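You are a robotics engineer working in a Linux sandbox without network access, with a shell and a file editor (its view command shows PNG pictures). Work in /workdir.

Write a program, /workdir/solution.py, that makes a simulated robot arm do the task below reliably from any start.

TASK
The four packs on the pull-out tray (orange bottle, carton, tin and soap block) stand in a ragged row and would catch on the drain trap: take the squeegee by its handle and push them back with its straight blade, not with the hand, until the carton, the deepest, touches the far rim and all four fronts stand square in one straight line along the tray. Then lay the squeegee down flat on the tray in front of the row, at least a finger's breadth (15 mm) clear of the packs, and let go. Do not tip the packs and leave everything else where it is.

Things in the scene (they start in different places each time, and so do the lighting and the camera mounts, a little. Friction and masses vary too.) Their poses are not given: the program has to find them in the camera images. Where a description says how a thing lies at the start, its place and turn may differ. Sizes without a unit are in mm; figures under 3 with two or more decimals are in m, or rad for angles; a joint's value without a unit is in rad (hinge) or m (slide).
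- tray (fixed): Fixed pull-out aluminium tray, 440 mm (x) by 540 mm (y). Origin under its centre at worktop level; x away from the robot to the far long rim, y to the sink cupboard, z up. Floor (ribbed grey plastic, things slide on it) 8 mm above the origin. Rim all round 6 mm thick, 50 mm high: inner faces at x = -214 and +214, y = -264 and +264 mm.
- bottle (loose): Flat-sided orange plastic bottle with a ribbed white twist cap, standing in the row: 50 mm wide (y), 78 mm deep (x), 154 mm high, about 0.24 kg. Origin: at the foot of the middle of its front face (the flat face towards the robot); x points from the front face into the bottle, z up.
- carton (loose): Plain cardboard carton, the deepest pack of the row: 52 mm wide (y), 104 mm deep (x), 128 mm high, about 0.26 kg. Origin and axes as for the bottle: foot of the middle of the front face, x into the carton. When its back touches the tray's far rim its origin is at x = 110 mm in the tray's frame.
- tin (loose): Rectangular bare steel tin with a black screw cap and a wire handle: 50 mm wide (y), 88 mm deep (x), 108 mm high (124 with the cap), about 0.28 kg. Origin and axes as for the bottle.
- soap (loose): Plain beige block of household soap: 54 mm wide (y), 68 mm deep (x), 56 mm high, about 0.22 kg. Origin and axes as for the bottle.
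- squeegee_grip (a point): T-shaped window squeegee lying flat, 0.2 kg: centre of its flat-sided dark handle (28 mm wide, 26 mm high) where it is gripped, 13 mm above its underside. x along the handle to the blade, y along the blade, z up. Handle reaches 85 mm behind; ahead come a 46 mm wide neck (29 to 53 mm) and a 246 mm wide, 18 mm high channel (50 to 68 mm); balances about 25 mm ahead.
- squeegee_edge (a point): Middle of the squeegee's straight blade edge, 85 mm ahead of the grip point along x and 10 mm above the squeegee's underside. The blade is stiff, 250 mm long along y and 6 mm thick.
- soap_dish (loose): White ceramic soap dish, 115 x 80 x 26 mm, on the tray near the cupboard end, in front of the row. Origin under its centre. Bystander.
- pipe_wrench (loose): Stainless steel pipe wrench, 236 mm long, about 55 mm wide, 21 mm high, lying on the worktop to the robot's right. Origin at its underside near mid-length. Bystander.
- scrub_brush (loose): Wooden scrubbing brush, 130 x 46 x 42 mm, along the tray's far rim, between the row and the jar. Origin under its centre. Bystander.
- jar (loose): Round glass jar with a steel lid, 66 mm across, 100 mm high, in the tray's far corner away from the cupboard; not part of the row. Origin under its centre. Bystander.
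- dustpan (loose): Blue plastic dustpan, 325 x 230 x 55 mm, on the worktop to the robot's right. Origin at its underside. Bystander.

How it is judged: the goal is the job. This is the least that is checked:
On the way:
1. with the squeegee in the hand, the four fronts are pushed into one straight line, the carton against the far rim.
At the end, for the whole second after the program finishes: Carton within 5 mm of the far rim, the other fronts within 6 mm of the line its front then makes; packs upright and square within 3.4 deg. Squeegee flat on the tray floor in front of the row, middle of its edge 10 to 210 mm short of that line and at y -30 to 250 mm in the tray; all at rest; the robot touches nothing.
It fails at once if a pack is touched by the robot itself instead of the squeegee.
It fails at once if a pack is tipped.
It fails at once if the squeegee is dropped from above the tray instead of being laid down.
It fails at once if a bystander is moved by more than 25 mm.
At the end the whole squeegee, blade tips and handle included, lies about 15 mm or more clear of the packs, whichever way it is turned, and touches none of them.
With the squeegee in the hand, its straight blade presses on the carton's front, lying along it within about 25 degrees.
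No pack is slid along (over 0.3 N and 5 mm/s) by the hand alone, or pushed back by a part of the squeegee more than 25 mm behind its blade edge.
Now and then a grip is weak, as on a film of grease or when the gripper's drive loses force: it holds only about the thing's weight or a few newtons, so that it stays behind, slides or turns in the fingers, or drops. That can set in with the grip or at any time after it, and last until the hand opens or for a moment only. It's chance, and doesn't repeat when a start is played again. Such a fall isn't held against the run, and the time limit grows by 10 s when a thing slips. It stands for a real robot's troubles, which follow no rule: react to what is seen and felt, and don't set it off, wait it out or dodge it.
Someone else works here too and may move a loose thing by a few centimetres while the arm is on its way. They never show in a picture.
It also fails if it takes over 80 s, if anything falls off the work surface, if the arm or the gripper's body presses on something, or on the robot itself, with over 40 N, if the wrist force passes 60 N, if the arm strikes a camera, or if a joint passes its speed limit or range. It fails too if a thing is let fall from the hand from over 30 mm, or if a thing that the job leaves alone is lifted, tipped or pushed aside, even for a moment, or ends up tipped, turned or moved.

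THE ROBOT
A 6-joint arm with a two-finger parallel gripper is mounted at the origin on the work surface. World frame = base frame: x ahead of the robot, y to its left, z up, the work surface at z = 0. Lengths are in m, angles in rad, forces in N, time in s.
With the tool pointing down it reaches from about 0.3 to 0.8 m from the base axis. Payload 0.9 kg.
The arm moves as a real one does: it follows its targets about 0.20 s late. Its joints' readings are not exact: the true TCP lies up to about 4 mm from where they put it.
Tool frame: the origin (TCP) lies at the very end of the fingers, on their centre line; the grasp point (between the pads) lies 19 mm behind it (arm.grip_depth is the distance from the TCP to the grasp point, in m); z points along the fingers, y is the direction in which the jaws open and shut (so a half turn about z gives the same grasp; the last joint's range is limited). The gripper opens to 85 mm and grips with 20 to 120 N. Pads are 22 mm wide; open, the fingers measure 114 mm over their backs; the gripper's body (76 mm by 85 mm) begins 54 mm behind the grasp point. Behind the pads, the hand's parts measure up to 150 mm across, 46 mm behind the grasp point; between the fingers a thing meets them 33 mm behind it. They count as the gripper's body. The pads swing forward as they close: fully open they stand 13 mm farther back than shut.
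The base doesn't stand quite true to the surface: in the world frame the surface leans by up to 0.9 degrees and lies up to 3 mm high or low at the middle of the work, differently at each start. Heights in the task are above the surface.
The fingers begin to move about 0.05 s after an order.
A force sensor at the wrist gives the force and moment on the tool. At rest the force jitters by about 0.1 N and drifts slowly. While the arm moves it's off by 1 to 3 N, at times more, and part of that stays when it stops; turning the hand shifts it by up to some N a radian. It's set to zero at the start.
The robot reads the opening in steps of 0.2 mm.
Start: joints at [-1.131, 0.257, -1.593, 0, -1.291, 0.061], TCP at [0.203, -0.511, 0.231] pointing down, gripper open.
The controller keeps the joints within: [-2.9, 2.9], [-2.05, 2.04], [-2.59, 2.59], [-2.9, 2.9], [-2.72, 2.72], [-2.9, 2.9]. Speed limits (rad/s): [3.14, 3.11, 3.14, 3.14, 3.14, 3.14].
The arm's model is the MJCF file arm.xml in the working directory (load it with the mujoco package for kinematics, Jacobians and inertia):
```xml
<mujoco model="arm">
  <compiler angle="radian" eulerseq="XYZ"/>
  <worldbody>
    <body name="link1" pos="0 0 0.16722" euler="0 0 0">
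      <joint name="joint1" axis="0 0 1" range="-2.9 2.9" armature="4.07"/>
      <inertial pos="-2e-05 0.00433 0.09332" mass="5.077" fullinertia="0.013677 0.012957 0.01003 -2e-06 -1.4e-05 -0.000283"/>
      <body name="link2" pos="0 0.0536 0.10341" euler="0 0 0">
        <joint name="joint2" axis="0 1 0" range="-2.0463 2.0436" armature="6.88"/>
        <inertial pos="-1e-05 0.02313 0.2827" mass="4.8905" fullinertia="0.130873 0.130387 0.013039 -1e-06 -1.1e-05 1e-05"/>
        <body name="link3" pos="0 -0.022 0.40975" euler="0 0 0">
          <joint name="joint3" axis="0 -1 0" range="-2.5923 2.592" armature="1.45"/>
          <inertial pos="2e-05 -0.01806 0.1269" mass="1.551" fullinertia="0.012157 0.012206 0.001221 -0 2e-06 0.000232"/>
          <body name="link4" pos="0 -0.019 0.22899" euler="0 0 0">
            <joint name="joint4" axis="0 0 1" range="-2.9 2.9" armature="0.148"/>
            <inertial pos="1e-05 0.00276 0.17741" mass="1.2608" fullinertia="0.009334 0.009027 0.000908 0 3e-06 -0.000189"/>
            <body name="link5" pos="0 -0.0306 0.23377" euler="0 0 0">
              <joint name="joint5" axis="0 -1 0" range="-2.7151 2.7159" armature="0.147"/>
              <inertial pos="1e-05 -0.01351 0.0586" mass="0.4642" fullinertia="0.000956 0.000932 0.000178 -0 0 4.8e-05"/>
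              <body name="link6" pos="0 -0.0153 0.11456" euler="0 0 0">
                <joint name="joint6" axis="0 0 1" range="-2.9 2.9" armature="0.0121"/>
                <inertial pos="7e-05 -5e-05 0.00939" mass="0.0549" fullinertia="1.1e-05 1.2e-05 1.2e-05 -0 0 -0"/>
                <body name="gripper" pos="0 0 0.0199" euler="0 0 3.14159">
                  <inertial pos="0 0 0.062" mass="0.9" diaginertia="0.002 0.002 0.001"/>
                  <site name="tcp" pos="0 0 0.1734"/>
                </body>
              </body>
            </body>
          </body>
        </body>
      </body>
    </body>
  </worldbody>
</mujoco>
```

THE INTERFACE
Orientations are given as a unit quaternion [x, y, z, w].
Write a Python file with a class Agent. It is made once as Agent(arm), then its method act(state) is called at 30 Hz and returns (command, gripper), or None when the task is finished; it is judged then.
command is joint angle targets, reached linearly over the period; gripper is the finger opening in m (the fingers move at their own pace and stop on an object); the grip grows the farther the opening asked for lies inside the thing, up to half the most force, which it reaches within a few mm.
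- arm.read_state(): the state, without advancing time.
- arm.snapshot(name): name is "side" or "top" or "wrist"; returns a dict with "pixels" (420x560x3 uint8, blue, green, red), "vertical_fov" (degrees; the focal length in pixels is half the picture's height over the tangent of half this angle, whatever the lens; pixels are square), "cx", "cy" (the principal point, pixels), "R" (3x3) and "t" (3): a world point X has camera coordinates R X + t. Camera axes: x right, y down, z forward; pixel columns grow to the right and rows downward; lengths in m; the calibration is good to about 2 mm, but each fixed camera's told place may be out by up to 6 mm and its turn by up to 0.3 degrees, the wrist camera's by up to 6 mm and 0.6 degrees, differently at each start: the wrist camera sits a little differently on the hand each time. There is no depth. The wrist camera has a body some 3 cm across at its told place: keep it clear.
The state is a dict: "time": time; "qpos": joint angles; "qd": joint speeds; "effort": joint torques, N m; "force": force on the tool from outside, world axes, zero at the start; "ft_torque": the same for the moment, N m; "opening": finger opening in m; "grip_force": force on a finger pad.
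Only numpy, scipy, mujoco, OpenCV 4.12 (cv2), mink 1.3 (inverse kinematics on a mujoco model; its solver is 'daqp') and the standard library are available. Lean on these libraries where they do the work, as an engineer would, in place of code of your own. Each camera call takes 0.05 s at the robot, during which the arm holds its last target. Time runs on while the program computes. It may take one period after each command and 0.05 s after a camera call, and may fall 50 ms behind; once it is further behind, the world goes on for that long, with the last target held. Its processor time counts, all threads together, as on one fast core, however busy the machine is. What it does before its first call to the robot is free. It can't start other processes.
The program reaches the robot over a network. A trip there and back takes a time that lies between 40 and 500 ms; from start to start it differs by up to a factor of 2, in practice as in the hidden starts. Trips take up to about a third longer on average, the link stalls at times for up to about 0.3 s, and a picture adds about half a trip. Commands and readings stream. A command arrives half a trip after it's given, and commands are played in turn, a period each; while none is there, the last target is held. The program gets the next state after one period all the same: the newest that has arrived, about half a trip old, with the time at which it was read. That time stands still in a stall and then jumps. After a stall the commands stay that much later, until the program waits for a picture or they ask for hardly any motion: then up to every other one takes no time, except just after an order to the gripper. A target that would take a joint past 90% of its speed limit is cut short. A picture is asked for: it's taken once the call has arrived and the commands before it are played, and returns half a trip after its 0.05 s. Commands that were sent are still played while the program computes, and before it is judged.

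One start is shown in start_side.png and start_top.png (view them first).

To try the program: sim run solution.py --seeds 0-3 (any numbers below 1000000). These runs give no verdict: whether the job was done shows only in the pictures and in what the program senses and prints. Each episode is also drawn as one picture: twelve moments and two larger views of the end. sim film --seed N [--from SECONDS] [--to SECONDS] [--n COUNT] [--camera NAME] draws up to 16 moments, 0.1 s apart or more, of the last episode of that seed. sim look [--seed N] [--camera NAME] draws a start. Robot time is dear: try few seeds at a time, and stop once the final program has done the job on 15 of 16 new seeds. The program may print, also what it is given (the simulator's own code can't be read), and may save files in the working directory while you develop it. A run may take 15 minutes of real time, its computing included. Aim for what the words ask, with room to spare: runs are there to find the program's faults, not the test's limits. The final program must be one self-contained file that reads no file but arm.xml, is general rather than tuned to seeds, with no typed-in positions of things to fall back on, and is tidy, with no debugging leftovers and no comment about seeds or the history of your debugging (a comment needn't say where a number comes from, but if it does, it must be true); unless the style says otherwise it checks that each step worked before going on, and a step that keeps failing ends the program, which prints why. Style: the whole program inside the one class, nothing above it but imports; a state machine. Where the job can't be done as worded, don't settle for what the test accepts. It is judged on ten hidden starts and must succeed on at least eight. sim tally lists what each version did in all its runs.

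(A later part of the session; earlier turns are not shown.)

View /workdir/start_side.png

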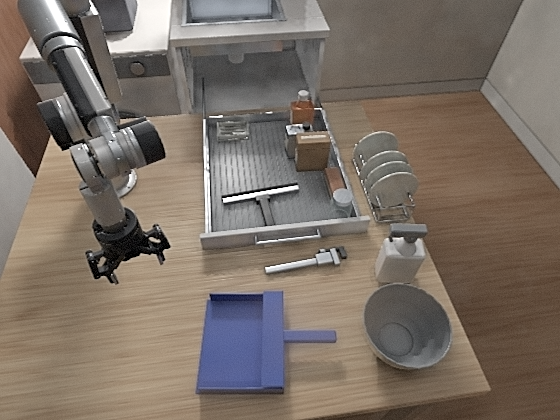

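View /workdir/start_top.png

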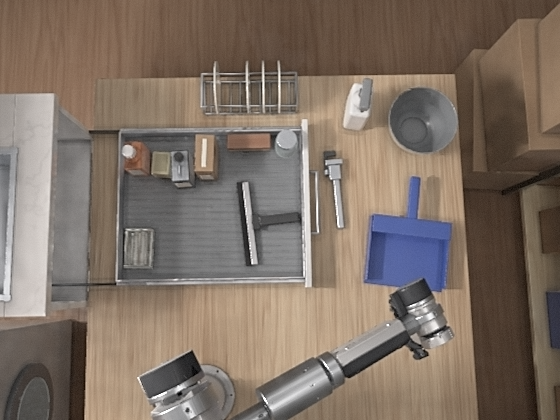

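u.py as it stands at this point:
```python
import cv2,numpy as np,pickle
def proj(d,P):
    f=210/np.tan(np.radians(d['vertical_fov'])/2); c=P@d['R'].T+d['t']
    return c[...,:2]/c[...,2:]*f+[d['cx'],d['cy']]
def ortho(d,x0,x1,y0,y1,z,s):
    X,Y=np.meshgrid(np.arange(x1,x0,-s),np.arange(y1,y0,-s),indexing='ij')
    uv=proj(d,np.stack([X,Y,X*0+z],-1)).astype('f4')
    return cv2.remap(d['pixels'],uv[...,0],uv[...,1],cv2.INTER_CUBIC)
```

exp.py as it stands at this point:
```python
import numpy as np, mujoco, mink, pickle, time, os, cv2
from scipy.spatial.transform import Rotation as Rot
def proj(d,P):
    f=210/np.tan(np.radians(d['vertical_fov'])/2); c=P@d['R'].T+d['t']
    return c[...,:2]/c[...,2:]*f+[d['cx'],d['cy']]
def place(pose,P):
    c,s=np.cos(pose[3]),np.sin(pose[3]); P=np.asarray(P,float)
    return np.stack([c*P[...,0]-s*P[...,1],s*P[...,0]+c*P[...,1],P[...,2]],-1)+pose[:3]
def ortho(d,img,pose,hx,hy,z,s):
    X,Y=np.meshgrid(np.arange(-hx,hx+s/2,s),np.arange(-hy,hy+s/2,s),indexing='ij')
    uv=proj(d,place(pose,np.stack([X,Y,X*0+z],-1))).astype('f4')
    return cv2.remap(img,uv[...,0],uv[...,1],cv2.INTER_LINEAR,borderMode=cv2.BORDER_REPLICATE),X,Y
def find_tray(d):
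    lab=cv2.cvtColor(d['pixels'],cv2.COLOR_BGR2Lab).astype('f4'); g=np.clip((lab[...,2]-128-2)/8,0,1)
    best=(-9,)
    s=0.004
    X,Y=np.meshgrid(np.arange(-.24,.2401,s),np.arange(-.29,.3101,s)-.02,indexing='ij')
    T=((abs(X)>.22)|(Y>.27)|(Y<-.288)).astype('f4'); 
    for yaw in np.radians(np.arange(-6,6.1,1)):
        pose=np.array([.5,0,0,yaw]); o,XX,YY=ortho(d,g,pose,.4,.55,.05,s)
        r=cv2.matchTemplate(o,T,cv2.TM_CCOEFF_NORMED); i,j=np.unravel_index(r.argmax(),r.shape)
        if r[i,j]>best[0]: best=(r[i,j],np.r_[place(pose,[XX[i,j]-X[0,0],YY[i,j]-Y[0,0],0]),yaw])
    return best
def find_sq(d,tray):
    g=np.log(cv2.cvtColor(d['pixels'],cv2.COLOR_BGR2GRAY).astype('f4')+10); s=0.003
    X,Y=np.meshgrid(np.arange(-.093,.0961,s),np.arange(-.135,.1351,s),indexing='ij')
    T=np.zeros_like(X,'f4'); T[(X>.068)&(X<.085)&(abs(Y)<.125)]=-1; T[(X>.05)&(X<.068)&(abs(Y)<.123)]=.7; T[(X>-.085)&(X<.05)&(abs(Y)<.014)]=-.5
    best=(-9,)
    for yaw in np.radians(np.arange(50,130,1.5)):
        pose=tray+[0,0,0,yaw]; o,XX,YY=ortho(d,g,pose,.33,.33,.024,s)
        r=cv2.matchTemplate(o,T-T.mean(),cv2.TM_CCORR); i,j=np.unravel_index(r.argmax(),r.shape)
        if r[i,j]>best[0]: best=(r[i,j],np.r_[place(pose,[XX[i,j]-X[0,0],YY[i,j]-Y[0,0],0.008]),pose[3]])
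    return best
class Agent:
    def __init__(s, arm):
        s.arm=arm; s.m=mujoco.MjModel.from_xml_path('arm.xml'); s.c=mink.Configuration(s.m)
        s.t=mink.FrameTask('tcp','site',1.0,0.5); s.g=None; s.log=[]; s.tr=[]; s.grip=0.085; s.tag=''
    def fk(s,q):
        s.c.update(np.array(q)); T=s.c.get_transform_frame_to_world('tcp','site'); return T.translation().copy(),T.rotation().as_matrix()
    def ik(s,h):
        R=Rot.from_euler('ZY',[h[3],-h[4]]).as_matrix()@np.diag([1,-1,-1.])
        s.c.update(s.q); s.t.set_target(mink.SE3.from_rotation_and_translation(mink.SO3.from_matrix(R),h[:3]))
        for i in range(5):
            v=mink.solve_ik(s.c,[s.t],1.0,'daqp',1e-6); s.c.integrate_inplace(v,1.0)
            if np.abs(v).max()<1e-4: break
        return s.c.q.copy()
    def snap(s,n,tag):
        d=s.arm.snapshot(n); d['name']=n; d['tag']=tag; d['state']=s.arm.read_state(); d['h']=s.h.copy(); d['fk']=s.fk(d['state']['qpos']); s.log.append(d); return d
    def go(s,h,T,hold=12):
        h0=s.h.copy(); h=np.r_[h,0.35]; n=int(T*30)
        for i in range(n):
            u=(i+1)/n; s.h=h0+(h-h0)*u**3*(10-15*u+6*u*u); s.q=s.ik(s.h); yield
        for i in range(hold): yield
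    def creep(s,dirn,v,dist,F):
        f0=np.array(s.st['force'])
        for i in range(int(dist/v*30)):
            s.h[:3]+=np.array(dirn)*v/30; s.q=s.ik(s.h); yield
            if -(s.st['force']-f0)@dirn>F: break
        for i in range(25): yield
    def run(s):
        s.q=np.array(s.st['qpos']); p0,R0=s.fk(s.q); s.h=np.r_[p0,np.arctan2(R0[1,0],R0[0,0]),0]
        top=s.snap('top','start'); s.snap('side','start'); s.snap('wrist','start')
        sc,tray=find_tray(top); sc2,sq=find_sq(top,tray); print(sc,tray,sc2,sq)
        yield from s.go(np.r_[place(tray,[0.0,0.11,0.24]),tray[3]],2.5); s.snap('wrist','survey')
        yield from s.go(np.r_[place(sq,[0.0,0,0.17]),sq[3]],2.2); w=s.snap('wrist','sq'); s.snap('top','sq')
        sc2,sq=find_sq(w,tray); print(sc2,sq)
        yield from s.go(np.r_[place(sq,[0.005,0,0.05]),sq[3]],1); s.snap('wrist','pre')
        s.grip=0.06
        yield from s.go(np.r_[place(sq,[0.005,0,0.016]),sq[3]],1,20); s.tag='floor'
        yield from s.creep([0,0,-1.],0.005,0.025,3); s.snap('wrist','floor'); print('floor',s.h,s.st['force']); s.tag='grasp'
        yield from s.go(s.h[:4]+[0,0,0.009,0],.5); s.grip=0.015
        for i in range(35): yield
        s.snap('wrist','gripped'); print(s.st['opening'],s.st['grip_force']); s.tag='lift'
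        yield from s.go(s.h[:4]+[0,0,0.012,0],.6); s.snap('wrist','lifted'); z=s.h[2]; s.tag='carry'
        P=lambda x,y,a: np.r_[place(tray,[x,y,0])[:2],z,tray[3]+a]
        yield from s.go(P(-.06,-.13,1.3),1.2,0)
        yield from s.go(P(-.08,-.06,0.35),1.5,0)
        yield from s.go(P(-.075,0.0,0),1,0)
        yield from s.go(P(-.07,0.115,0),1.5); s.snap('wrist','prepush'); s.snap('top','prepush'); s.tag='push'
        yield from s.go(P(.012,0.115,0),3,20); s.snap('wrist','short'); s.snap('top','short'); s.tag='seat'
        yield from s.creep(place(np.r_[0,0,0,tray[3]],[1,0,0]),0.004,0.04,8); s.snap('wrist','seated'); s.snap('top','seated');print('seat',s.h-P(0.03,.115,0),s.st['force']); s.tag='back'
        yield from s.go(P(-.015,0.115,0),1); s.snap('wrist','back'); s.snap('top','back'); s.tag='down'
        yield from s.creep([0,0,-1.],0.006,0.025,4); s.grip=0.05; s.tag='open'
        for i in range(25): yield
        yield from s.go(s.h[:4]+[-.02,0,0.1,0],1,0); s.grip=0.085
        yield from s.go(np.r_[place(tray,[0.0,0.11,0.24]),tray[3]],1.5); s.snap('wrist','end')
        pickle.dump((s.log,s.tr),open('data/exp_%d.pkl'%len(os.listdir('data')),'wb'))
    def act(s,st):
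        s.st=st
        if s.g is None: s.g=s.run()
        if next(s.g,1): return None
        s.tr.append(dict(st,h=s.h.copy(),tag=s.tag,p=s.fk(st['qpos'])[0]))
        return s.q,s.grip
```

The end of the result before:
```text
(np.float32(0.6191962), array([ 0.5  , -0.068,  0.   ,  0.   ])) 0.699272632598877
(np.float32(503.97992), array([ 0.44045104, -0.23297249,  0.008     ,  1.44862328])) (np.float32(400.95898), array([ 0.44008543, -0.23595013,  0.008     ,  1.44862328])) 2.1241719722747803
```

```bash
cd /workdir; sim run exp.py --seeds 2; ls data
```

```text
seed 2: stopped at 36.76 s: the program stopped with an error, or used up its computing time (36.76 s, 0.43 s of it while the program computed)
  peaks (forces smoothed over 0.04 s; joint_speed as a share of its limit): {'wrist_N': 19.95, 'joint_speed': 0.67}
  printed:
    Traceback (most recent call last):
      File "/workdir/exp.py", line 91, in act
        if next(s.g,1): return None
           ~~~~^^^^^^^
      File "/workdir/exp.py", line 81, in run
        yield from s.creep(place(np.r_[0,0,0,tray[3]],[1,0,0]),0.004,0.04,8); s.snap('wrist','seated'); s.snap('top','seated');print('seat',s.h-P(0.03,.115,0),s.st['force']); s.tag='back'
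                                                                                                                                            ~~~^~~~~~~~~~~~~~~
    ValueError: operands could not be broadcast together with shapes (5,) (4,) 
    0.5943348 [ 0.536 -0.084  0.     0.   ] 577.86346 [ 0.4978774  -0.2438614   0.008       1.71042267]
    490.0583 [ 0.49404539 -0.2457894   0.008       1.68424273]
    floor [ 4.93479374e-01 -2.40821543e-01  6.66666667e-04  1.68424273e+00
      3.50000000e-01] [-3.74230531 -0.76406178 20.01950863]
    0.0268 58.848620653152466
seed 2 drawn, picture: /workdir/pics/film_2_2.png
1 run
probe_0.pkl
```

```bash
cd /workdir; python3 - <<'E'
s=open('exp.py').read()
s=s.replace("s.h-P(0.03,.115,0)","s.h[:4]-P(0.03,.115,0)")
s=s.replace("        pickle.dump((s.log,s.tr),open('data/exp_%d.pkl'%len(os.listdir('data')),'wb'))\n","")
s=s.replace("        if next(s.g,1): return None\n","""        try: done=next(s.g,1)
        except Exception as e: print(repr(e)); done=1
        if done:
            pickle.dump((s.log,s.tr),open('data/exp_%d_%d.pkl'%(time.time(),os.getpid()),'wb')); return None
""")
s=s.replace("0.005,0.025,3)","0.004,0.025,2.5)")
open('exp.py','w').write(s)
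E
sim run exp.py --seeds 3; ls data pics | tail -30
```

View /workdir/pics/film_2_2.png

```text
seed 3: ran (51.89 s, 0.53 s of it while the program computed)
  peaks (forces smoothed over 0.04 s; joint_speed as a share of its limit): {'wrist_N': 35.54, 'joint_speed': 0.82}
  printed:
    0.57030344 [0.432 0.036 0.    0.   ] 609.4832 [ 0.439352   -0.12760302  0.008       1.76278254]
    538.8474 [ 0.43820715 -0.12171326  0.008       1.76278254]
    floor [ 4.37253106e-01 -1.16805121e-01 -9.33333333e-04  1.76278254e+00
      3.50000000e-01] [-3.59070888 -2.26521317 23.13759949]
    0.026600000000000002 58.98970305919647
    seat [-0.00013333  0.          0.          0.        ] [-19.05485334   8.47599836   4.17086982]
seed 3 drawn, picture: /workdir/pics/film_3_3.png
1 run
data:
exp_1799220866_4537.pkl
probe_0.pkl

pics:
film_1_1.png
film_2_2.png
film_3_3.png
look_1.png
look_10.png
look_11.png
look_12.png
look_13.png
look_14.png
look_15.png
look_16.png
look_17.png
look_18.png
look_19.png
look_2.png
look_3.png
look_4.png
look_5.png
look_6.png
look_7.png
look_8.png
look_9.png
```

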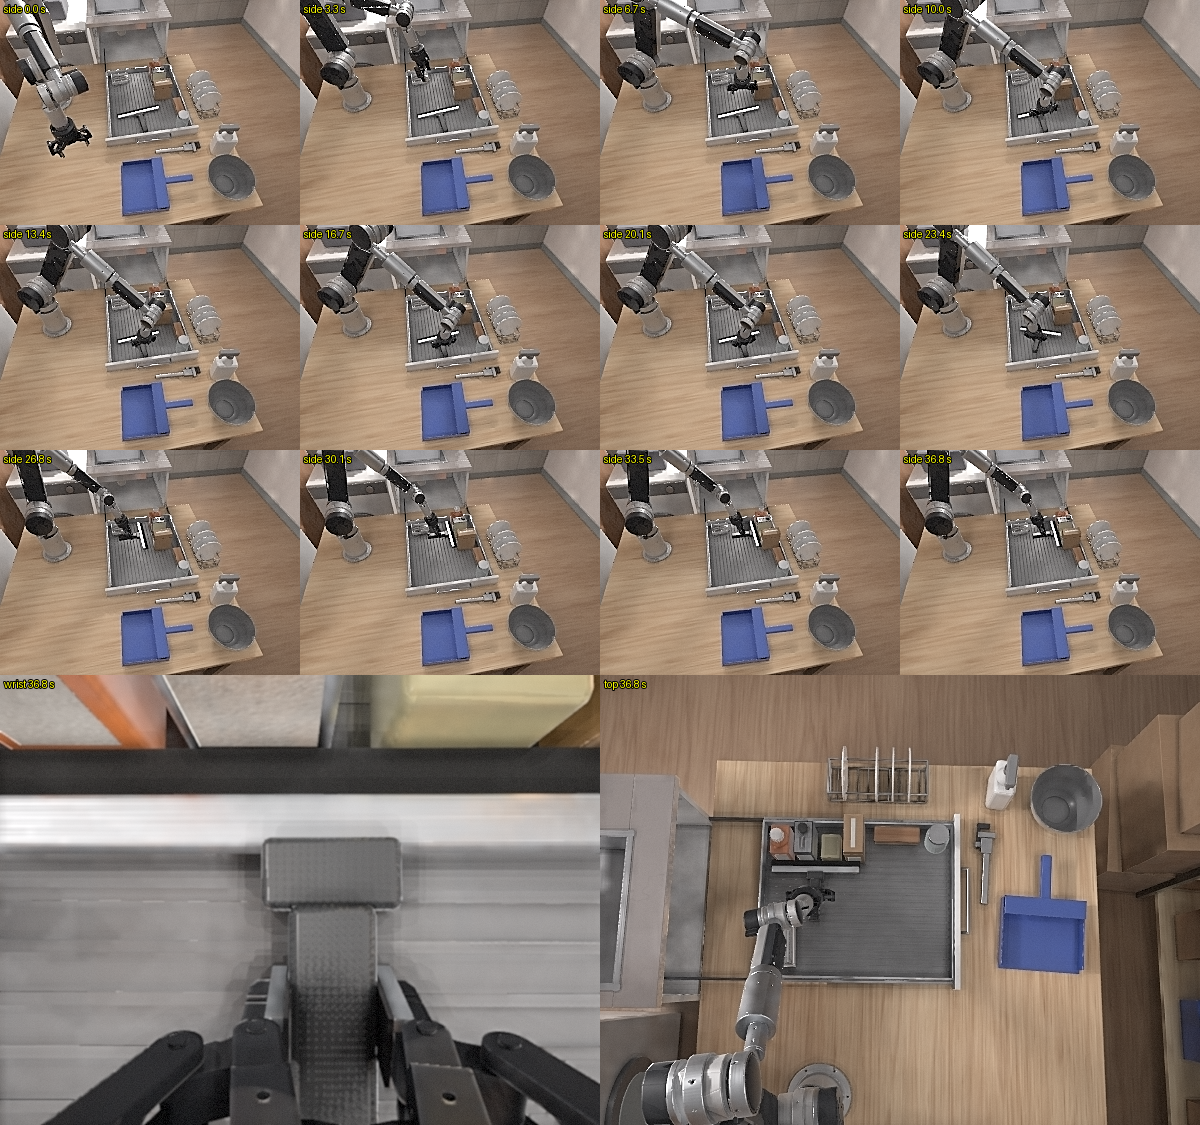

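```bash
cd /workdir; cat > show.py <<'E'
from u import *
import sys,glob
f=sorted(glob.glob('data/exp_*'))[int(sys.argv[1])]
L,T=pickle.load(open(f,'rb'))
ims=[]
for d in L:
    if d['name']=='wrist':
        im=d['pixels'].copy(); cv2.putText(im,d['tag'],(5,20),0,.7,(0,255,255),2); ims.append(im)
while len(ims)%3: ims.append(ims[0]*0)
cv2.imwrite('m.png',np.vstack([np.hstack(ims[i:i+3]) for i in range(0,len(ims),3)]))
for i,s in enumerate(T):
    if s['tag'] and i%5==0: print(s['tag'],'%.2f'%s['time'],(s['h'][:3]*1000).round(1),(s['p']*1000).round(1),s['force'].round(1),s['ft_torque'].round(2),round(s['opening']*1000,1),round(s['grip_force']))
E
python3 show.py 0
```

View /workdir/m.png

```text
floor 12.09 [ 437.3 -116.8   23.5] [ 437.4 -116.7   24.1] [-1.  -1.  -0.3] [-0.23 -0.03  0.02] 60.0 0
floor 12.26 [ 437.3 -116.8   22.8] [ 437.3 -116.7   24.1] [-1.  -0.9 -0.2] [-0.24 -0.03 -0.01] 60.0 0
floor 12.38 [ 437.3 -116.8   22.1] [ 437.3 -116.7   24. ] [-1.1 -0.9 -0.3] [-0.23 -0.04  0.01] 60.0 0
floor 12.57 [ 437.3 -116.8   21.5] [ 437.3 -116.7   23.6] [-1.  -1.  -0.2] [-0.23 -0.01  0.02] 60.0 0
floor 12.72 [ 437.3 -116.8   20.8] [ 437.3 -116.6   23. ] [-0.9 -0.7 -0.3] [-0.24 -0.02  0.02] 60.0 0
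floor 12.89 [ 437.3 -116.8   20.1] [ 437.3 -116.6   22.4] [-0.9 -1.  -0.4] [-0.23 -0.02  0.  ] 60.0 0
floor 13.08 [ 437.3 -116.8   19.5] [ 437.3 -116.6   21.6] [-1.1 -1.  -0.3] [-0.22 -0.03  0.  ] 60.0 0
floor 13.23 [ 437.3 -116.8   18.8] [ 437.3 -116.6   21. ] [-1.2 -1.1 -0.3] [-0.24 -0.02  0.02] 60.0 0
floor 13.38 [ 437.3 -116.8   18.1] [ 437.3 -116.6   20.4] [-1.  -1.1 -0.1] [-0.24 -0.02  0.  ] 60.0 0
floor 13.58 [ 437.3 -116.8   17.5] [ 437.3 -116.6   19.6] [-1.2 -0.9 -0.7] [-0.24 -0.03  0.01] 60.0 0
floor 13.73 [ 437.3 -116.8   16.8] [ 437.3 -116.6   19. ] [-1.  -1.1 -0.3] [-0.24 -0.02  0.  ] 60.0 0
floor 13.91 [ 437.3 -116.8   16.1] [ 437.3 -116.6   18.3] [-0.9 -0.9 -0.3] [-0.23 -0.03  0.02] 60.0 0
floor 14.06 [ 437.3 -116.8   15.5] [ 437.3 -116.6   17.7] [-1.6 -0.8 -0. ] [-0.23 -0.03  0.02] 60.0 0
floor 14.24 [ 437.3 -116.8   14.8] [ 437.3 -116.6   17. ] [-1.1 -0.9 -0.5] [-0.23 -0.03  0.01] 60.0 0
floor 14.43 [ 437.3 -116.8   14.1] [ 437.3 -116.6   16.3] [-0.9 -0.9 -0.2] [-0.23 -0.03  0.01] 60.0 0
floor 14.54 [ 437.3 -116.8   13.5] [ 437.3 -116.6   15.8] [-1.2 -0.9 -0.3] [-0.22 -0.03  0.01] 60.0 0
floor 14.73 [ 437.3 -116.8   12.8] [ 437.2 -116.8   15. ] [-1.3 -0.7 -0.1] [-0.23 -0.04  0.02] 60.0 0
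floor 14.93 [ 437.3 -116.8   12.1] [ 437.2 -116.8   14.3] [-1.3 -1.  -0.3] [-0.23 -0.03  0.01] 60.0 0
floor 14.93 [ 437.3 -116.8   11.5] [ 437.2 -116.8   14.2] [-1.3 -1.  -0.2] [-0.23 -0.04  0.01] 60.0 0
floor 15.26 [ 437.3 -116.8   10.8] [ 437.2 -116.8   13. ] [-1.3 -1.  -0.3] [-0.23 -0.02  0.02] 60.0 0
floor 15.35 [ 437.3 -116.8   10.1] [ 437.2 -116.8   12.8] [-1.1 -0.9 -0.3] [-0.25 -0.04  0.02] 60.0 0
floor 15.57 [ 437.3 -116.8    9.5] [ 437.3 -116.8   12.2] [-1.  -1.1 -0.2] [-0.24 -0.02 -0.  ] 60.0 0
floor 15.74 [ 437.3 -116.8    8.8] [ 437.2 -116.8   11.6] [-0.7 -0.9 -0.3] [-0.23 -0.02 -0.  ] 60.0 0
floor 15.93 [ 437.3 -116.8    8.1] [ 437.2 -116.8   10.8] [-0.9 -1.2 -0.2] [-0.24 -0.03  0.  ] 60.0 0
floor 16.08 [ 437.3 -116.8    7.5] [ 437.2 -116.8   10.2] [-1.1 -0.9 -0.6] [-0.23 -0.03  0.01] 60.0 0
floor 16.26 [ 437.3 -116.8    6.8] [ 437.3 -116.8    9.5] [-1.  -1.   0.1] [-0.23 -0.05  0.01] 60.0 0
floor 16.43 [ 437.3 -116.8    6.1] [ 437.3 -116.8    8.8] [-1.4 -1.1 -0.2] [-0.23 -0.03  0.  ] 60.0 0
floor 16.59 [ 437.3 -116.8    5.5] [ 437.3 -116.8    8.2] [-1.2 -0.9 -0.1] [-0.23 -0.02  0.  ] 60.0 0
floor 16.73 [ 437.3 -116.8    4.8] [ 437.3 -116.8    7.6] [-1.  -1.1 -0.3] [-0.23 -0.04  0.  ] 60.0 0
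floor 16.93 [ 437.3 -116.8    4.1] [ 437.3 -116.8    6.8] [-1.3 -0.6 -0.1] [-0.23 -0.04  0.01] 60.0 0
floor 17.07 [ 437.3 -116.8    3.5] [ 437.3 -116.8    6.3] [-1.2 -0.7 -0.1] [-0.22 -0.04  0.01] 60.0 0
floor 17.25 [ 437.3 -116.8    2.8] [ 437.3 -116.8    5.5] [-1.  -1.  -0.4] [-0.23 -0.02  0.02] 60.0 0
floor 17.35 [ 437.3 -116.8    2.1] [ 437.3 -116.8    5.1] [-0.9 -1.  -0.2] [-0.24 -0.03  0.01] 60.0 0
floor 17.59 [ 437.3 -116.8    1.5] [ 437.3 -116.8    4.2] [-1.  -0.7 -0.3] [-0.22 -0.01  0.01] 60.0 0
floor 17.73 [ 437.3 -116.8    0.8] [ 437.3 -116.8    3.6] [-0.8 -0.8 -0.2] [-0.23 -0.02  0.02] 60.0 0
floor 17.93 [ 4.373e+02 -1.168e+02  1.000e-01] [ 437.3 -116.8    2.8] [-0.8 -0.7 -0.3] [-0.23 -0.02  0.01] 60.0 0
floor 18.08 [ 437.3 -116.8   -0.5] [ 437.3 -116.8    2.2] [-1.1 -0.9 -0.1] [-0.22 -0.03  0.  ] 60.0 0
floor 18.26 [ 437.3 -116.8   -0.9] [ 437.3 -116.7    1.6] [-1.1 -1.4  3.6] [-0.09 -0.06  0.01] 60.0 2
floor 18.43 [ 437.3 -116.8   -0.9] [ 437.3 -116.7    1.4] [-1.9 -1.4  9.4] [ 0.28 -0.08  0.05] 60.0 5
floor 18.58 [ 437.3 -116.8   -0.9] [ 437.4 -116.7    1.3] [-2.3 -1.9 14.5] [ 0.55 -0.09  0.08] 60.0 7
floor 18.75 [ 437.3 -116.8   -0.9] [ 437.4 -116.7    1.1] [-3.2 -2.2 20.3] [ 0.83 -0.09  0.13] 60.0 10
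floor 18.93 [ 437.3 -116.8   -0.9] [ 437.4 -116.7    1. ] [-3.5 -2.2 22.8] [ 0.98 -0.05  0.15] 60.0 11
grasp 19.52 [ 437.3 -116.8   -0.8] [ 437.4 -116.7    1. ] [-3.6 -2.3 23.2] [ 0.98 -0.03  0.15] 60.0 12
grasp 19.68 [ 437.3 -116.8    3. ] [ 437.4 -116.7    1. ] [-3.6 -2.2 23.3] [ 0.99 -0.02  0.14] 60.0 12
grasp 19.81 [ 437.3 -116.8    7.5] [ 437.4 -116.7    1. ] [-3.6 -2.3 23.3] [ 0.99 -0.02  0.15] 60.0 12
grasp 19.99 [ 437.3 -116.8    8.1] [ 437.4 -116.7    1. ] [-3.6 -2.2 23.3] [ 0.99 -0.04  0.14] 60.0 12
grasp 20.16 [ 437.3 -116.8    8.1] [ 437.3 -116.7    1.4] [-2.4 -2.2 10.6] [ 0.25 -0.06  0.06] 60.0 6
grasp 20.36 [ 437.3 -116.8    8.1] [ 436.8 -116.2    4.3] [-1.4 -0.6 -0.3] [-0.23 -0.02  0.02] 60.0 0
grasp 20.52 [ 437.3 -116.8    8.1] [ 436.9 -116.7    6.7] [-0.9 -0.9 -0.1] [-0.22 -0.04  0.  ] 60.0 0
grasp 20.68 [ 437.3 -116.8    8.1] [ 436.9 -116.9    7.5] [-1.1 -1.1 -0.3] [-0.23 -0.03  0.01] 60.0 0
grasp 20.85 [ 437.3 -116.8    8.1] [ 436.9 -116.9    7.7] [-1.  -1.  -0.3] [-0.23 -0.02  0.01] 36.8 0
grasp 21.02 [ 437.3 -116.8    8.1] [ 436.7 -116.9    8.1] [-1.2 -1.  -0.3] [-0.21 -0.21  0.  ] 26.6 59
grasp 21.17 [ 437.3 -116.8    8.1] [ 436.7 -116.9    8.1] [-1.1 -1.1 -0.2] [-0.21 -0.22  0.  ] 26.6 59
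grasp 21.36 [ 437.3 -116.8    8.1] [ 436.7 -116.9    8.1] [-1.1 -1.1 -0.2] [-0.21 -0.22 -0.  ] 26.6 59
grasp 21.47 [ 437.3 -116.8    8.1] [ 436.7 -116.9    8.1] [-1.1 -1.1 -0.3] [-0.2  -0.22  0.  ] 26.6 59
lift 22.04 [ 437.3 -116.8    9.7] [ 436.8 -116.7    8.1] [-1.  -1.3 -0.2] [-0.23 -0.24 -0.02] 26.6 59
lift 22.27 [ 437.3 -116.8   15.3] [ 436.9 -116.6    8.1] [-1.6 -1.   0.3] [-0.16 -0.16  0.03] 26.6 59
lift 22.43 [ 437.3 -116.8   19.6] [ 436.9 -116.6    8.1] [-1.5 -1.1  0.3] [-0.16 -0.17  0.05] 26.6 59
lift 22.60 [ 437.3 -116.8   20.1] [ 437.2 -116.8    9.7] [-0.7 -1.2 -2. ] [-0.42 -0.06 -0.  ] 26.6 59
lift 22.75 [ 437.3 -116.8   20.1] [ 437.4 -116.9   14.9] [-0.1 -0.6 -2.1] [-0.38 -0.06 -0.  ] 26.6 59
lift 22.93 [ 437.3 -116.8   20.1] [ 437.5 -117.    18.9] [-0.8 -0.9 -1.6] [-0.39 -0.07  0.02] 26.6 59
carry 23.52 [ 435.8 -116.3   20.1] [ 437.3 -116.7   20. ] [-0.7 -0.8 -2.4] [-0.42 -0.06  0.01] 26.6 59
carry 23.73 [ 428.4 -113.7   20.1] [ 437.3 -116.7   20.1] [-0.8 -0.9 -2.3] [-0.4  -0.06  0.01] 26.6 59
carry 23.87 [ 414.6 -108.9   20.1] [ 437.3 -116.7   20.1] [-0.8 -0.7 -2.2] [-0.39 -0.06  0.01] 26.6 59
carry 24.05 [ 397.9 -103.    20.1] [ 437.3 -116.7   21.3] [ 0.2 -0.7 -1.7] [-0.4  -0.1  -0.02] 26.6 59
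carry 24.18 [383.1 -97.9  20.1] [ 432.9 -114.1   20.7] [-0.4 -0.7 -2.2] [-0.4  -0.08  0.01] 26.6 59
carry 24.36 [374.3 -94.8  20.1] [ 419.9 -110.    20.3] [-0.3 -1.8 -2.9] [-0.41 -0.04 -0.  ] 26.6 59
carry 24.56 [372.  -94.   20.1] [ 401.5 -103.8   20.7] [-1.3 -0.4 -1.4] [-0.39  0.03  0.02] 26.6 59
carry 24.68 [371.9 -93.6  20.1] [ 390.9 -100.2   20.9] [ 0.3 -1.8 -1.3] [-0.41  0.07  0.01] 26.6 59
carry 24.88 [370.8 -89.9  20.1] [377.6 -95.6  20.9] [-1.5 -0.7 -1.4] [-0.38  0.11  0.02] 26.6 59
carry 25.06 [368.4 -81.5  20.1] [373.4 -94.3  20.4] [-1.1  0.2 -2.1] [-0.38  0.13  0.01] 26.6 59
carry 25.23 [364.9 -69.   20.1] [372.1 -93.3  19.9] [-0.6 -0.5 -2.6] [-0.4   0.13  0.01] 26.6 59
carry 25.39 [360.8 -54.6  20.1] [370.4 -90.7  19.7] [-0.4 -0.5 -1.7] [-0.42  0.14 -0.  ] 26.6 59
carry 25.51 [356.9 -41.1  20.1] [368.9 -85.6  19.7] [-1.3 -1.5 -1.8] [-0.39  0.17  0.  ] 26.6 59
carry 25.71 [354.  -30.8  20.1] [365.2 -72.1  19.7] [-1.6 -1.3 -2.6] [-0.35  0.24 -0.01] 26.6 59
carry 25.89 [352.4 -25.3  20.1] [360.8 -57.   19.8] [-1.4 -0.6 -1.1] [-0.29  0.3   0.01] 26.6 59
carry 26.06 [352.  -24.   20.1] [357.1 -43.3  20. ] [-1.   0.5 -3.6] [-0.22  0.34  0.01] 26.6 59
carry 26.20 [352.1 -22.8  20.1] [354.3 -34.4  20. ] [-0.5  0.8 -2.7] [-0.16  0.36 -0.  ] 26.6 59
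carry 26.38 [352.8 -14.2  20.1] [352.4 -27.3  20.1] [-0.2 -0.7 -2.5] [-0.14  0.38  0.  ] 26.6 59
carry 26.52 [354.2   2.3  20.1] [351.9 -25.1  20.2] [-1.5 -0.2 -2.3] [-0.13  0.39  0.01] 26.6 59
carry 26.67 [355.7  20.3  20.1] [352.  -24.1  20. ] [-0.7 -0.4 -2.1] [-0.15  0.39 -0.02] 26.6 59
carry 26.87 [356.7  32.5  20.1] [352.4 -16.7  19.7] [-0.8 -0.4 -2.2] [-0.15  0.39 -0.  ] 26.6 59
carry 27.03 [357.   36.   20.1] [353.   -3.1  19.4] [-0.1 -1.4 -2.3] [-0.09  0.39 -0.01] 26.6 59
carry 27.23 [357.   36.7  20.1] [354.4  16.   19.5] [-0.8  0.8 -3.2] [-0.02  0.42  0.  ] 26.6 59
carry 27.33 [357.3  42.7  20.1] [355.9  25.2  20.4] [-0.9  0.6 -2.4] [0.02 0.41 0.01] 26.6 59
carry 27.55 [357.9  56.5  20.1] [357.8  34.4  21.9] [-0.9  0.4 -3.2] [-0.    0.42  0.  ] 26.6 59
carry 27.73 [358.8  77.   20.1] [358.1  37.3  21.6] [-0.2 -0.8 -1.4] [-0.03  0.4  -0.01] 26.6 59
carry 27.89 [359.8 100.7  20.1] [357.9  45.   20.7] [-0.3 -0.2 -3.1] [-0.03  0.41 -0.  ] 26.6 59
carry 28.06 [360.8 123.   20.1] [356.4  58.7  19.3] [-0.4  0.  -2.3] [-0.01  0.42  0.01] 26.6 59
carry 28.21 [361.5 139.8  20.1] [356.8  74.4  19. ] [-0.5 -0.4 -3.2] [-0.03  0.42 -0.02] 26.6 59
carry 28.37 [361.9 148.8  20.1] [357.8  95.   19.1] [-1.5  0.3 -1.4] [ 0.01  0.41 -0.  ] 26.6 59
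carry 28.54 [362.  151.   20.1] [358.8 117.9  19. ] [-0.2  0.4 -2.8] [0.02 0.41 0.  ] 26.6 59
carry 28.72 [362.  151.   20.1] [359.4 135.9  19. ] [-0.7  0.8 -2.7] [0.01 0.41 0.01] 26.6 59
carry 28.88 [362.  151.   20.1] [360.5 145.9  19.4] [-0.3  1.1 -2.6] [0.02 0.41 0.  ] 26.6 59
push 29.93 [362.  151.   20.1] [362.  151.   20.1] [-0.6  0.  -2.1] [0.   0.41 0.01] 26.6 59
push 30.12 [362.3 151.   20.1] [362.  151.   20.1] [-0.6  0.1 -2.1] [0.   0.41 0.02] 26.6 59
push 30.23 [363.6 151.   20.1] [362.  151.   20.1] [-0.7  0.1 -2.1] [-0.01  0.41 -0.  ] 26.6 59
push 30.44 [366.1 151.   20.1] [362.1 151.   20.1] [-0.5 -0.  -2.1] [ 0.    0.41 -0.01] 26.6 59
push 30.57 [370.  151.   20.1] [362.2 151.1  20.1] [-0.7  0.  -2.2] [0.01 0.41 0.01] 26.6 59
push 30.75 [375.4 151.   20.1] [362.9 151.7  20.1] [-0.5 -0.1 -2. ] [-0.    0.41  0.  ] 26.6 59
push 30.89 [382.  151.   20.1] [364.6 151.8  20.2] [-0.3 -0.1 -2.1] [0.01 0.43 0.01] 26.6 59
push 31.07 [389.6 151.   20.1] [367.9 150.9  20.1] [-0.4 -0.1 -2.1] [0.   0.42 0.  ] 26.6 59
push 31.28 [397.9 151.   20.1] [374.4 150.8  20.1] [-0.8  0.7 -2.2] [0.   0.43 0.  ] 26.6 59
push 31.40 [406.4 151.   20.1] [378.8 150.9  20.1] [-0.9  0.5 -2.1] [ 0.01  0.4  -0.01] 26.6 59
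push 31.54 [414.8 151.   20.1] [384.8 150.9  20.1] [-0.7  0.3 -2.3] [-0.    0.41  0.  ] 26.6 59
push 31.75 [422.5 151.   20.1] [394.7 151.   20.1] [-0.3 -0.7 -2.6] [-0.    0.42  0.  ] 26.6 59
push 31.93 [429.4 151.   20.1] [403.9 151.   20.1] [-0.9 -0.2 -3. ] [-0.    0.42  0.01] 26.6 59
push 32.12 [435.  151.   20.1] [413.1 151.   20. ] [-1.4  0.1 -1.6] [0.01 0.48 0.03] 26.6 59
push 32.25 [439.3 151.   20.1] [419.3 151.1  20. ] [-1.4 -0.2 -2.1] [-0.    0.52 -0.03] 26.6 59
push 32.45 [442.  151.   20.1] [427.9 151.2  20. ] [-2.2 -0.3 -1.6] [-0.06  0.56 -0.12] 26.6 59
push 32.59 [443.5 151.   20.1] [433.  151.3  20. ] [-2.5 -0.8 -1.8] [-0.09  0.66 -0.12] 26.6 59
push 32.78 [444.  151.   20.1] [438.3 151.3  20.1] [-2.9  0.3 -1. ] [-0.02  0.67 -0.05] 26.6 59
push 32.92 [444.  151.   20.1] [440.9 151.2  20.1] [-3.  -0.1 -1.2] [ 0.03  0.67 -0.03] 26.6 59
push 33.04 [444.  151.   20.1] [442.4 151.1  20.1] [-2.8  0.1 -1.4] [ 0.05  0.66 -0.  ] 26.6 59
push 33.28 [444.  151.   20.1] [443.8 151.1  20.1] [-2.9  0.3 -1.2] [ 0.04  0.65 -0.01] 26.6 59
push 33.44 [444.  151.   20.1] [443.9 151.   20.1] [-2.9  0.3 -1.4] [0.06 0.67 0.  ] 26.6 59
seat 34.48 [444.3 151.   20.1] [444.  151.   20.1] [-2.9  0.7 -1.3] [0.06 0.65 0.03] 26.6 59
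seat 34.63 [444.9 151.   20.1] [444.  151.   20.1] [-2.9  0.6 -1.3] [0.06 0.64 0.03] 26.6 59
seat 34.82 [445.6 151.   20.1] [444.  151.   20.1] [-2.9  0.6 -1.3] [0.08 0.64 0.03] 26.6 59
seat 34.98 [446.3 151.   20.1] [444.4 151.   20.1] [-2.9  0.5 -1. ] [0.03 0.65 0.01] 26.6 59
seat 35.13 [446.9 151.   20.1] [444.9 151.   20. ] [-3.1  0.3 -1.1] [ 0.    0.65 -0.02] 26.6 59
seat 35.32 [447.6 151.   20.1] [445.6 150.9  20. ] [-3.1  0.2 -1. ] [ 0.02  0.65 -0.02] 26.6 59
seat 35.47 [448.3 151.   20.1] [446.2 150.9  20. ] [-3.   0.1 -1. ] [-0.02  0.64 -0.06] 26.6 59
seat 35.62 [448.9 151.   20.1] [446.8 151.   20.1] [-3.2 -0.2 -0.9] [-0.03  0.64 -0.05] 26.6 59
seat 35.78 [449.6 151.   20.1] [447.5 151.   20.1] [-3.  -0.2 -0.8] [-0.04  0.64 -0.06] 26.6 59
seat 35.98 [450.3 151.   20.1] [448.2 151.   20.1] [-2.9  0.1 -0.7] [-0.04  0.65 -0.05] 26.6 59
seat 36.12 [450.9 151.   20.1] [448.8 151.   20.1] [-3.   0.2 -0.9] [-0.04  0.63 -0.06] 26.6 59
seat 36.30 [451.6 151.   20.1] [449.5 151.   20.1] [-3.   0.2 -0.9] [-0.03  0.63 -0.06] 26.6 59
seat 36.48 [452.3 151.   20.1] [450.3 151.   20.1] [-3.3 -0.1 -0.7] [-0.03  0.66 -0.04] 26.6 59
seat 36.64 [452.9 151.   20.1] [450.9 151.   20.1] [-3.4  0.2 -0.8] [-0.04  0.64 -0.06] 26.6 59
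seat 36.82 [453.6 151.   20.1] [451.6 151.   20.1] [-3.2  0.1 -0.8] [-0.03  0.62 -0.05] 26.6 59
seat 36.94 [454.3 151.   20.1] [452.1 151.   20.1] [-2.9 -0.  -0.9] [-0.03  0.64 -0.06] 26.6 59
seat 37.12 [454.9 151.   20.1] [452.8 151.   20.1] [-2.9  0.2 -0.9] [-0.02  0.62 -0.04] 26.6 59
seat 37.32 [455.6 151.   20.1] [453.4 151.   20.1] [-2.9  0.4 -0.6] [-0.01  0.63 -0.04] 26.6 59
seat 37.45 [456.3 151.   20.1] [453.7 151.   20.1] [-2.9  0.  -0.5] [-0.01  0.64 -0.04] 26.6 59
seat 37.62 [456.9 151.   20.1] [454.3 151.   20.1] [-2.9  0.1 -1. ] [-0.04  0.63 -0.05] 26.6 59
seat 37.80 [457.6 151.   20.1] [455.  151.   20.1] [-3.1  0.1 -0.7] [-0.03  0.64 -0.05] 26.6 59
seat 37.98 [458.3 151.   20.1] [455.7 151.   20.1] [-3.   0.2 -0.7] [-0.01  0.62 -0.05] 26.6 59
seat 38.15 [458.9 151.   20.1] [456.4 151.   20.1] [-3.1  0.2 -0.9] [-0.03  0.62 -0.05] 26.6 59
seat 38.25 [459.6 151.   20.1] [456.8 151.   20.1] [-3.2  0.  -0.6] [-0.01  0.63 -0.04] 26.6 59
seat 38.48 [460.3 151.   20.1] [457.6 151.   20. ] [-4.7  1.3 -0.4] [ 0.12  0.87 -0.01] 26.6 59
seat 38.62 [460.9 151.   20.1] [457.7 150.9  19.7] [-6.7  1.9 -0.1] [ 0.22  1.14 -0.06] 26.6 60
seat 38.81 [461.6 151.   20.1] [457.9 151.   19.5] [-9.6  3.7  0.8] [ 0.45  1.52 -0.07] 26.6 60
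seat 38.97 [461.9 151.   20.1] [458.1 151.   19.2] [-12.2   5.1   1.7] [ 0.61  1.81 -0.08] 26.6 60
seat 39.14 [461.9 151.   20.1] [458.3 150.8  19. ] [-13.5   5.6   1.9] [ 0.68  2.06 -0.14] 26.6 60
seat 39.32 [461.9 151.   20.1] [458.5 150.9  18.7] [-16.4   7.2   2.9] [ 0.82  2.4  -0.16] 26.6 60
seat 39.48 [461.9 151.   20.1] [458.7 150.9  18.5] [-18.5   8.3   3.7] [ 0.94  2.62 -0.19] 26.6 61
seat 39.61 [461.9 151.   20.1] [458.7 150.9  18.4] [-18.9   8.5   4.1] [ 0.97  2.67 -0.21] 26.6 61
back 40.74 [461.5 151.   20.1] [458.7 150.9  18.4] [-19.2   8.5   4.2] [ 0.97  2.68 -0.22] 26.6 61
back 40.88 [456.4 151.   20.1] [458.7 150.9  18.4] [-19.2   8.5   4.2] [ 0.97  2.69 -0.2 ] 26.6 61
back 41.08 [445.  151.   20.1] [458.7 150.9  18.4] [-19.2   8.4   4.3] [ 0.97  2.69 -0.22] 26.6 61
back 41.24 [431.2 151.   20.1] [458.8 150.9  18.4] [-12.9   3.4   2.9] [ 0.19  1.88 -0.49] 26.6 60
back 41.41 [420.9 151.   20.1] [457.5 149.7  18.6] [-0.5 -1.  -2.1] [-0.03  0.36 -0.02] 26.6 59
back 41.58 [417.1 151.   20.1] [446.9 149.5  19.3] [-0.2  0.6 -1.4] [0.  0.4 0. ] 26.6 59
back 41.72 [417.  151.   20.1] [436.3 150.4  20. ] [-1.4 -0.7 -3.2] [-0.01  0.41  0.01] 26.6 59
back 41.89 [417.  151.   20.1] [424.6 151.1  20.3] [-1.1 -0.7 -1.6] [-0.01  0.42 -0.  ] 26.6 59
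down 42.09 [417.  151.   19.9] [418.5 151.2  20.2] [-0.5  0.1 -2.3] [0.   0.42 0.  ] 26.6 59
down 43.14 [417.  151.   18.9] [417.  151.   20.1] [-0.5  0.1 -2.3] [-0.01  0.41  0.  ] 26.6 59
down 43.33 [417.  151.   17.9] [417.  151.   20.1] [-0.6  0.1 -2.3] [-0.    0.41 -0.  ] 26.6 59
down 43.50 [417.  151.   16.9] [417.3 151.3  20.2] [-0.6 -0.  -2.3] [ 0.    0.41 -0.01] 26.6 59
down 43.65 [417.  151.   15.9] [417.6 151.5  20.2] [-0.5 -0.2 -2.1] [-0.01  0.41 -0.  ] 26.6 59
down 43.83 [417.  151.   14.9] [417.6 151.7  19.4] [-1.  -0.1 -2.3] [0.   0.41 0.01] 26.6 59
down 44.00 [417.  151.   13.9] [417.1 151.5  17.5] [-0.8 -0.2 -2. ] [-0.    0.42 -0.01] 26.6 59
down 44.17 [417.  151.   12.9] [416.9 151.6  16.2] [-0.7  0.2 -2.3] [0.   0.41 0.01] 26.6 59
down 44.31 [417.  151.   11.9] [416.8 151.7  15.2] [-0.7  0.1 -2.2] [-0.   0.4  0. ] 26.6 59
down 44.50 [417.  151.   10.9] [416.8 151.7  14. ] [-0.7  0.3 -2.2] [-0.    0.41 -0.01] 26.6 59
down 44.66 [417.  151.    9.9] [416.9 151.3  13.1] [-0.6 -0.2 -2. ] [0.01 0.41 0.  ] 26.6 59
down 44.83 [417.  151.    8.9] [417.  151.1  12. ] [-0.4  0.  -2.2] [-0.    0.41 -0.01] 26.6 59
down 44.94 [417.  151.    7.9] [417.  151.   11.4] [-0.8 -0.1 -2.3] [0.   0.41 0.  ] 26.6 59
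down 45.14 [417.  151.    6.9] [417.  151.   10.2] [-0.6  0.  -2. ] [ 0.05  0.36 -0.01] 26.6 59
down 45.32 [417.  151.    5.9] [417.4 151.4   9.4] [-0.8 -0.3  0.8] [0.28 0.14 0.  ] 26.6 59
down 45.48 [417.  151.    5.7] [417.7 151.6   8.7] [-1.4 -0.4  3.5] [ 0.55 -0.09  0.02] 26.6 60
down 45.65 [417.  151.    5.7] [418.2 151.8   8.2] [-5.1 -2.3 14.7] [ 0.75 -0.03 -0.  ] 26.6 61
down 45.83 [417.  151.    5.7] [418.8 152.    8.1] [-11.6  -3.2  29.8] [ 0.55  0.2  -0.11] 26.6 63
down 45.95 [417.  151.    5.7] [419.  152.1   8.1] [-12.5  -3.4  32.1] [ 0.49  0.23 -0.15] 26.6 63
down 46.14 [417.  151.    5.7] [419.1 152.1   8.1] [-12.9  -3.8  32.7] [ 0.45  0.25 -0.16] 26.6 64
open 46.31 [417.  151.    5.7] [419.1 152.1   8.1] [-13.   -3.7  32.8] [ 0.46  0.25 -0.16] 26.6 64
open 46.50 [417.  151.    5.7] [419.1 152.1   8.1] [-13.   -3.7  32.9] [ 0.47  0.27 -0.16] 26.6 64
open 46.65 [417.  151.    5.7] [417.1 151.    5.9] [-1.3 -0.1 -0. ] [-0.01  0.24 -0.01] 41.2 0
open 46.82 [417.  151.    5.7] [416.6 150.7   5.3] [-0.6  0.  -0. ] [ 0.01  0.22 -0.  ] 50.0 0
open 47.00 [417.  151.    5.7] [416.6 150.7   5.3] [-0.6  0.1  0. ] [-0.    0.23 -0.01] 50.0 0
open 47.11 [416.6 151.    7.6] [416.6 150.7   5.3] [-0.6  0.1 -0.2] [ 0.01  0.24 -0.  ] 50.0 0
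open 47.33 [413.7 151.   22. ] [416.7 150.8   5.3] [-0.7 -0.  -0.2] [ 0.    0.23 -0.  ] 50.0 0
open 47.47 [408.2 151.   49.4] [416.7 150.8   5.3] [-0.7  0.1 -0.1] [-0.02  0.24  0.  ] 50.0 0
open 47.65 [402.2 151.   79.5] [414.6 148.8   7.7] [-0.9 -0.6 -1. ] [-0.02  0.25 -0.02] 50.0 0
open 47.81 [398.2 151.   99.9] [411.  147.4  22. ] [-0.5 -0.5 -0.6] [ 0.02  0.23 -0.  ] 50.0 0
open 47.98 [397.  151.  105.6] [406.1 147.1  47.9] [-0.7 -0.2 -1.9] [0.   0.25 0.01] 50.0 0
open 48.16 [397.2 151.  106.5] [401.3 147.7  75.6] [-1.4  0.1  0.4] [ 0.01  0.23 -0.  ] 50.0 0
open 48.26 [399.  150.7 113.4] [399.  148.1  88.2] [-1.1  0.3  0.9] [-0.    0.22  0.  ] 50.0 0
open 48.44 [403.2 150.1 129.6] [397.1 149.3 101. ] [-0.8  0.4 -0.1] [ 0.    0.23 -0.01] 61.8 0
open 48.66 [409.5 149.2 153.6] [396.8 150.2 105.3] [-0.8 -0.1 -0.4] [-0.01  0.24 -0.01] 85.0 0
open 48.83 [416.7 148.2 181.2] [398.3 151.3 112.9] [-0.   0.3 -0.5] [0.   0.26 0.03] 85.0 0
open 48.98 [423.5 147.2 207.2] [402.  151.4 126.5] [-0.6 -1.4 -0.7] [-0.01  0.24 -0.  ] 85.0 0
open 49.17 [428.6 146.5 226.9] [408.8 150.2 151. ] [-0.4 -0.1 -1.3] [-0.01  0.25  0.  ] 85.0 0
open 49.31 [431.3 146.1 237.4] [414.9 149.4 173.4] [-0.5  0.5  1.2] [-0.03  0.24  0.02] 85.0 0
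open 49.49 [432. 146. 240.] [422.3 148.4 201.9] [-1.1  0.9 -0.1] [-0.02  0.24  0.  ] 85.0 0
open 49.66 [432. 146. 240.] [427.5 147.5 222.3] [-0.6 -0.3  0.5] [-0.02  0.22  0.01] 85.0 0
open 49.83 [432. 146. 240.] [430.6 146.6 234.1] [-0.4 -0.3 -0.4] [-0.02  0.23 -0.  ] 85.0 0
```

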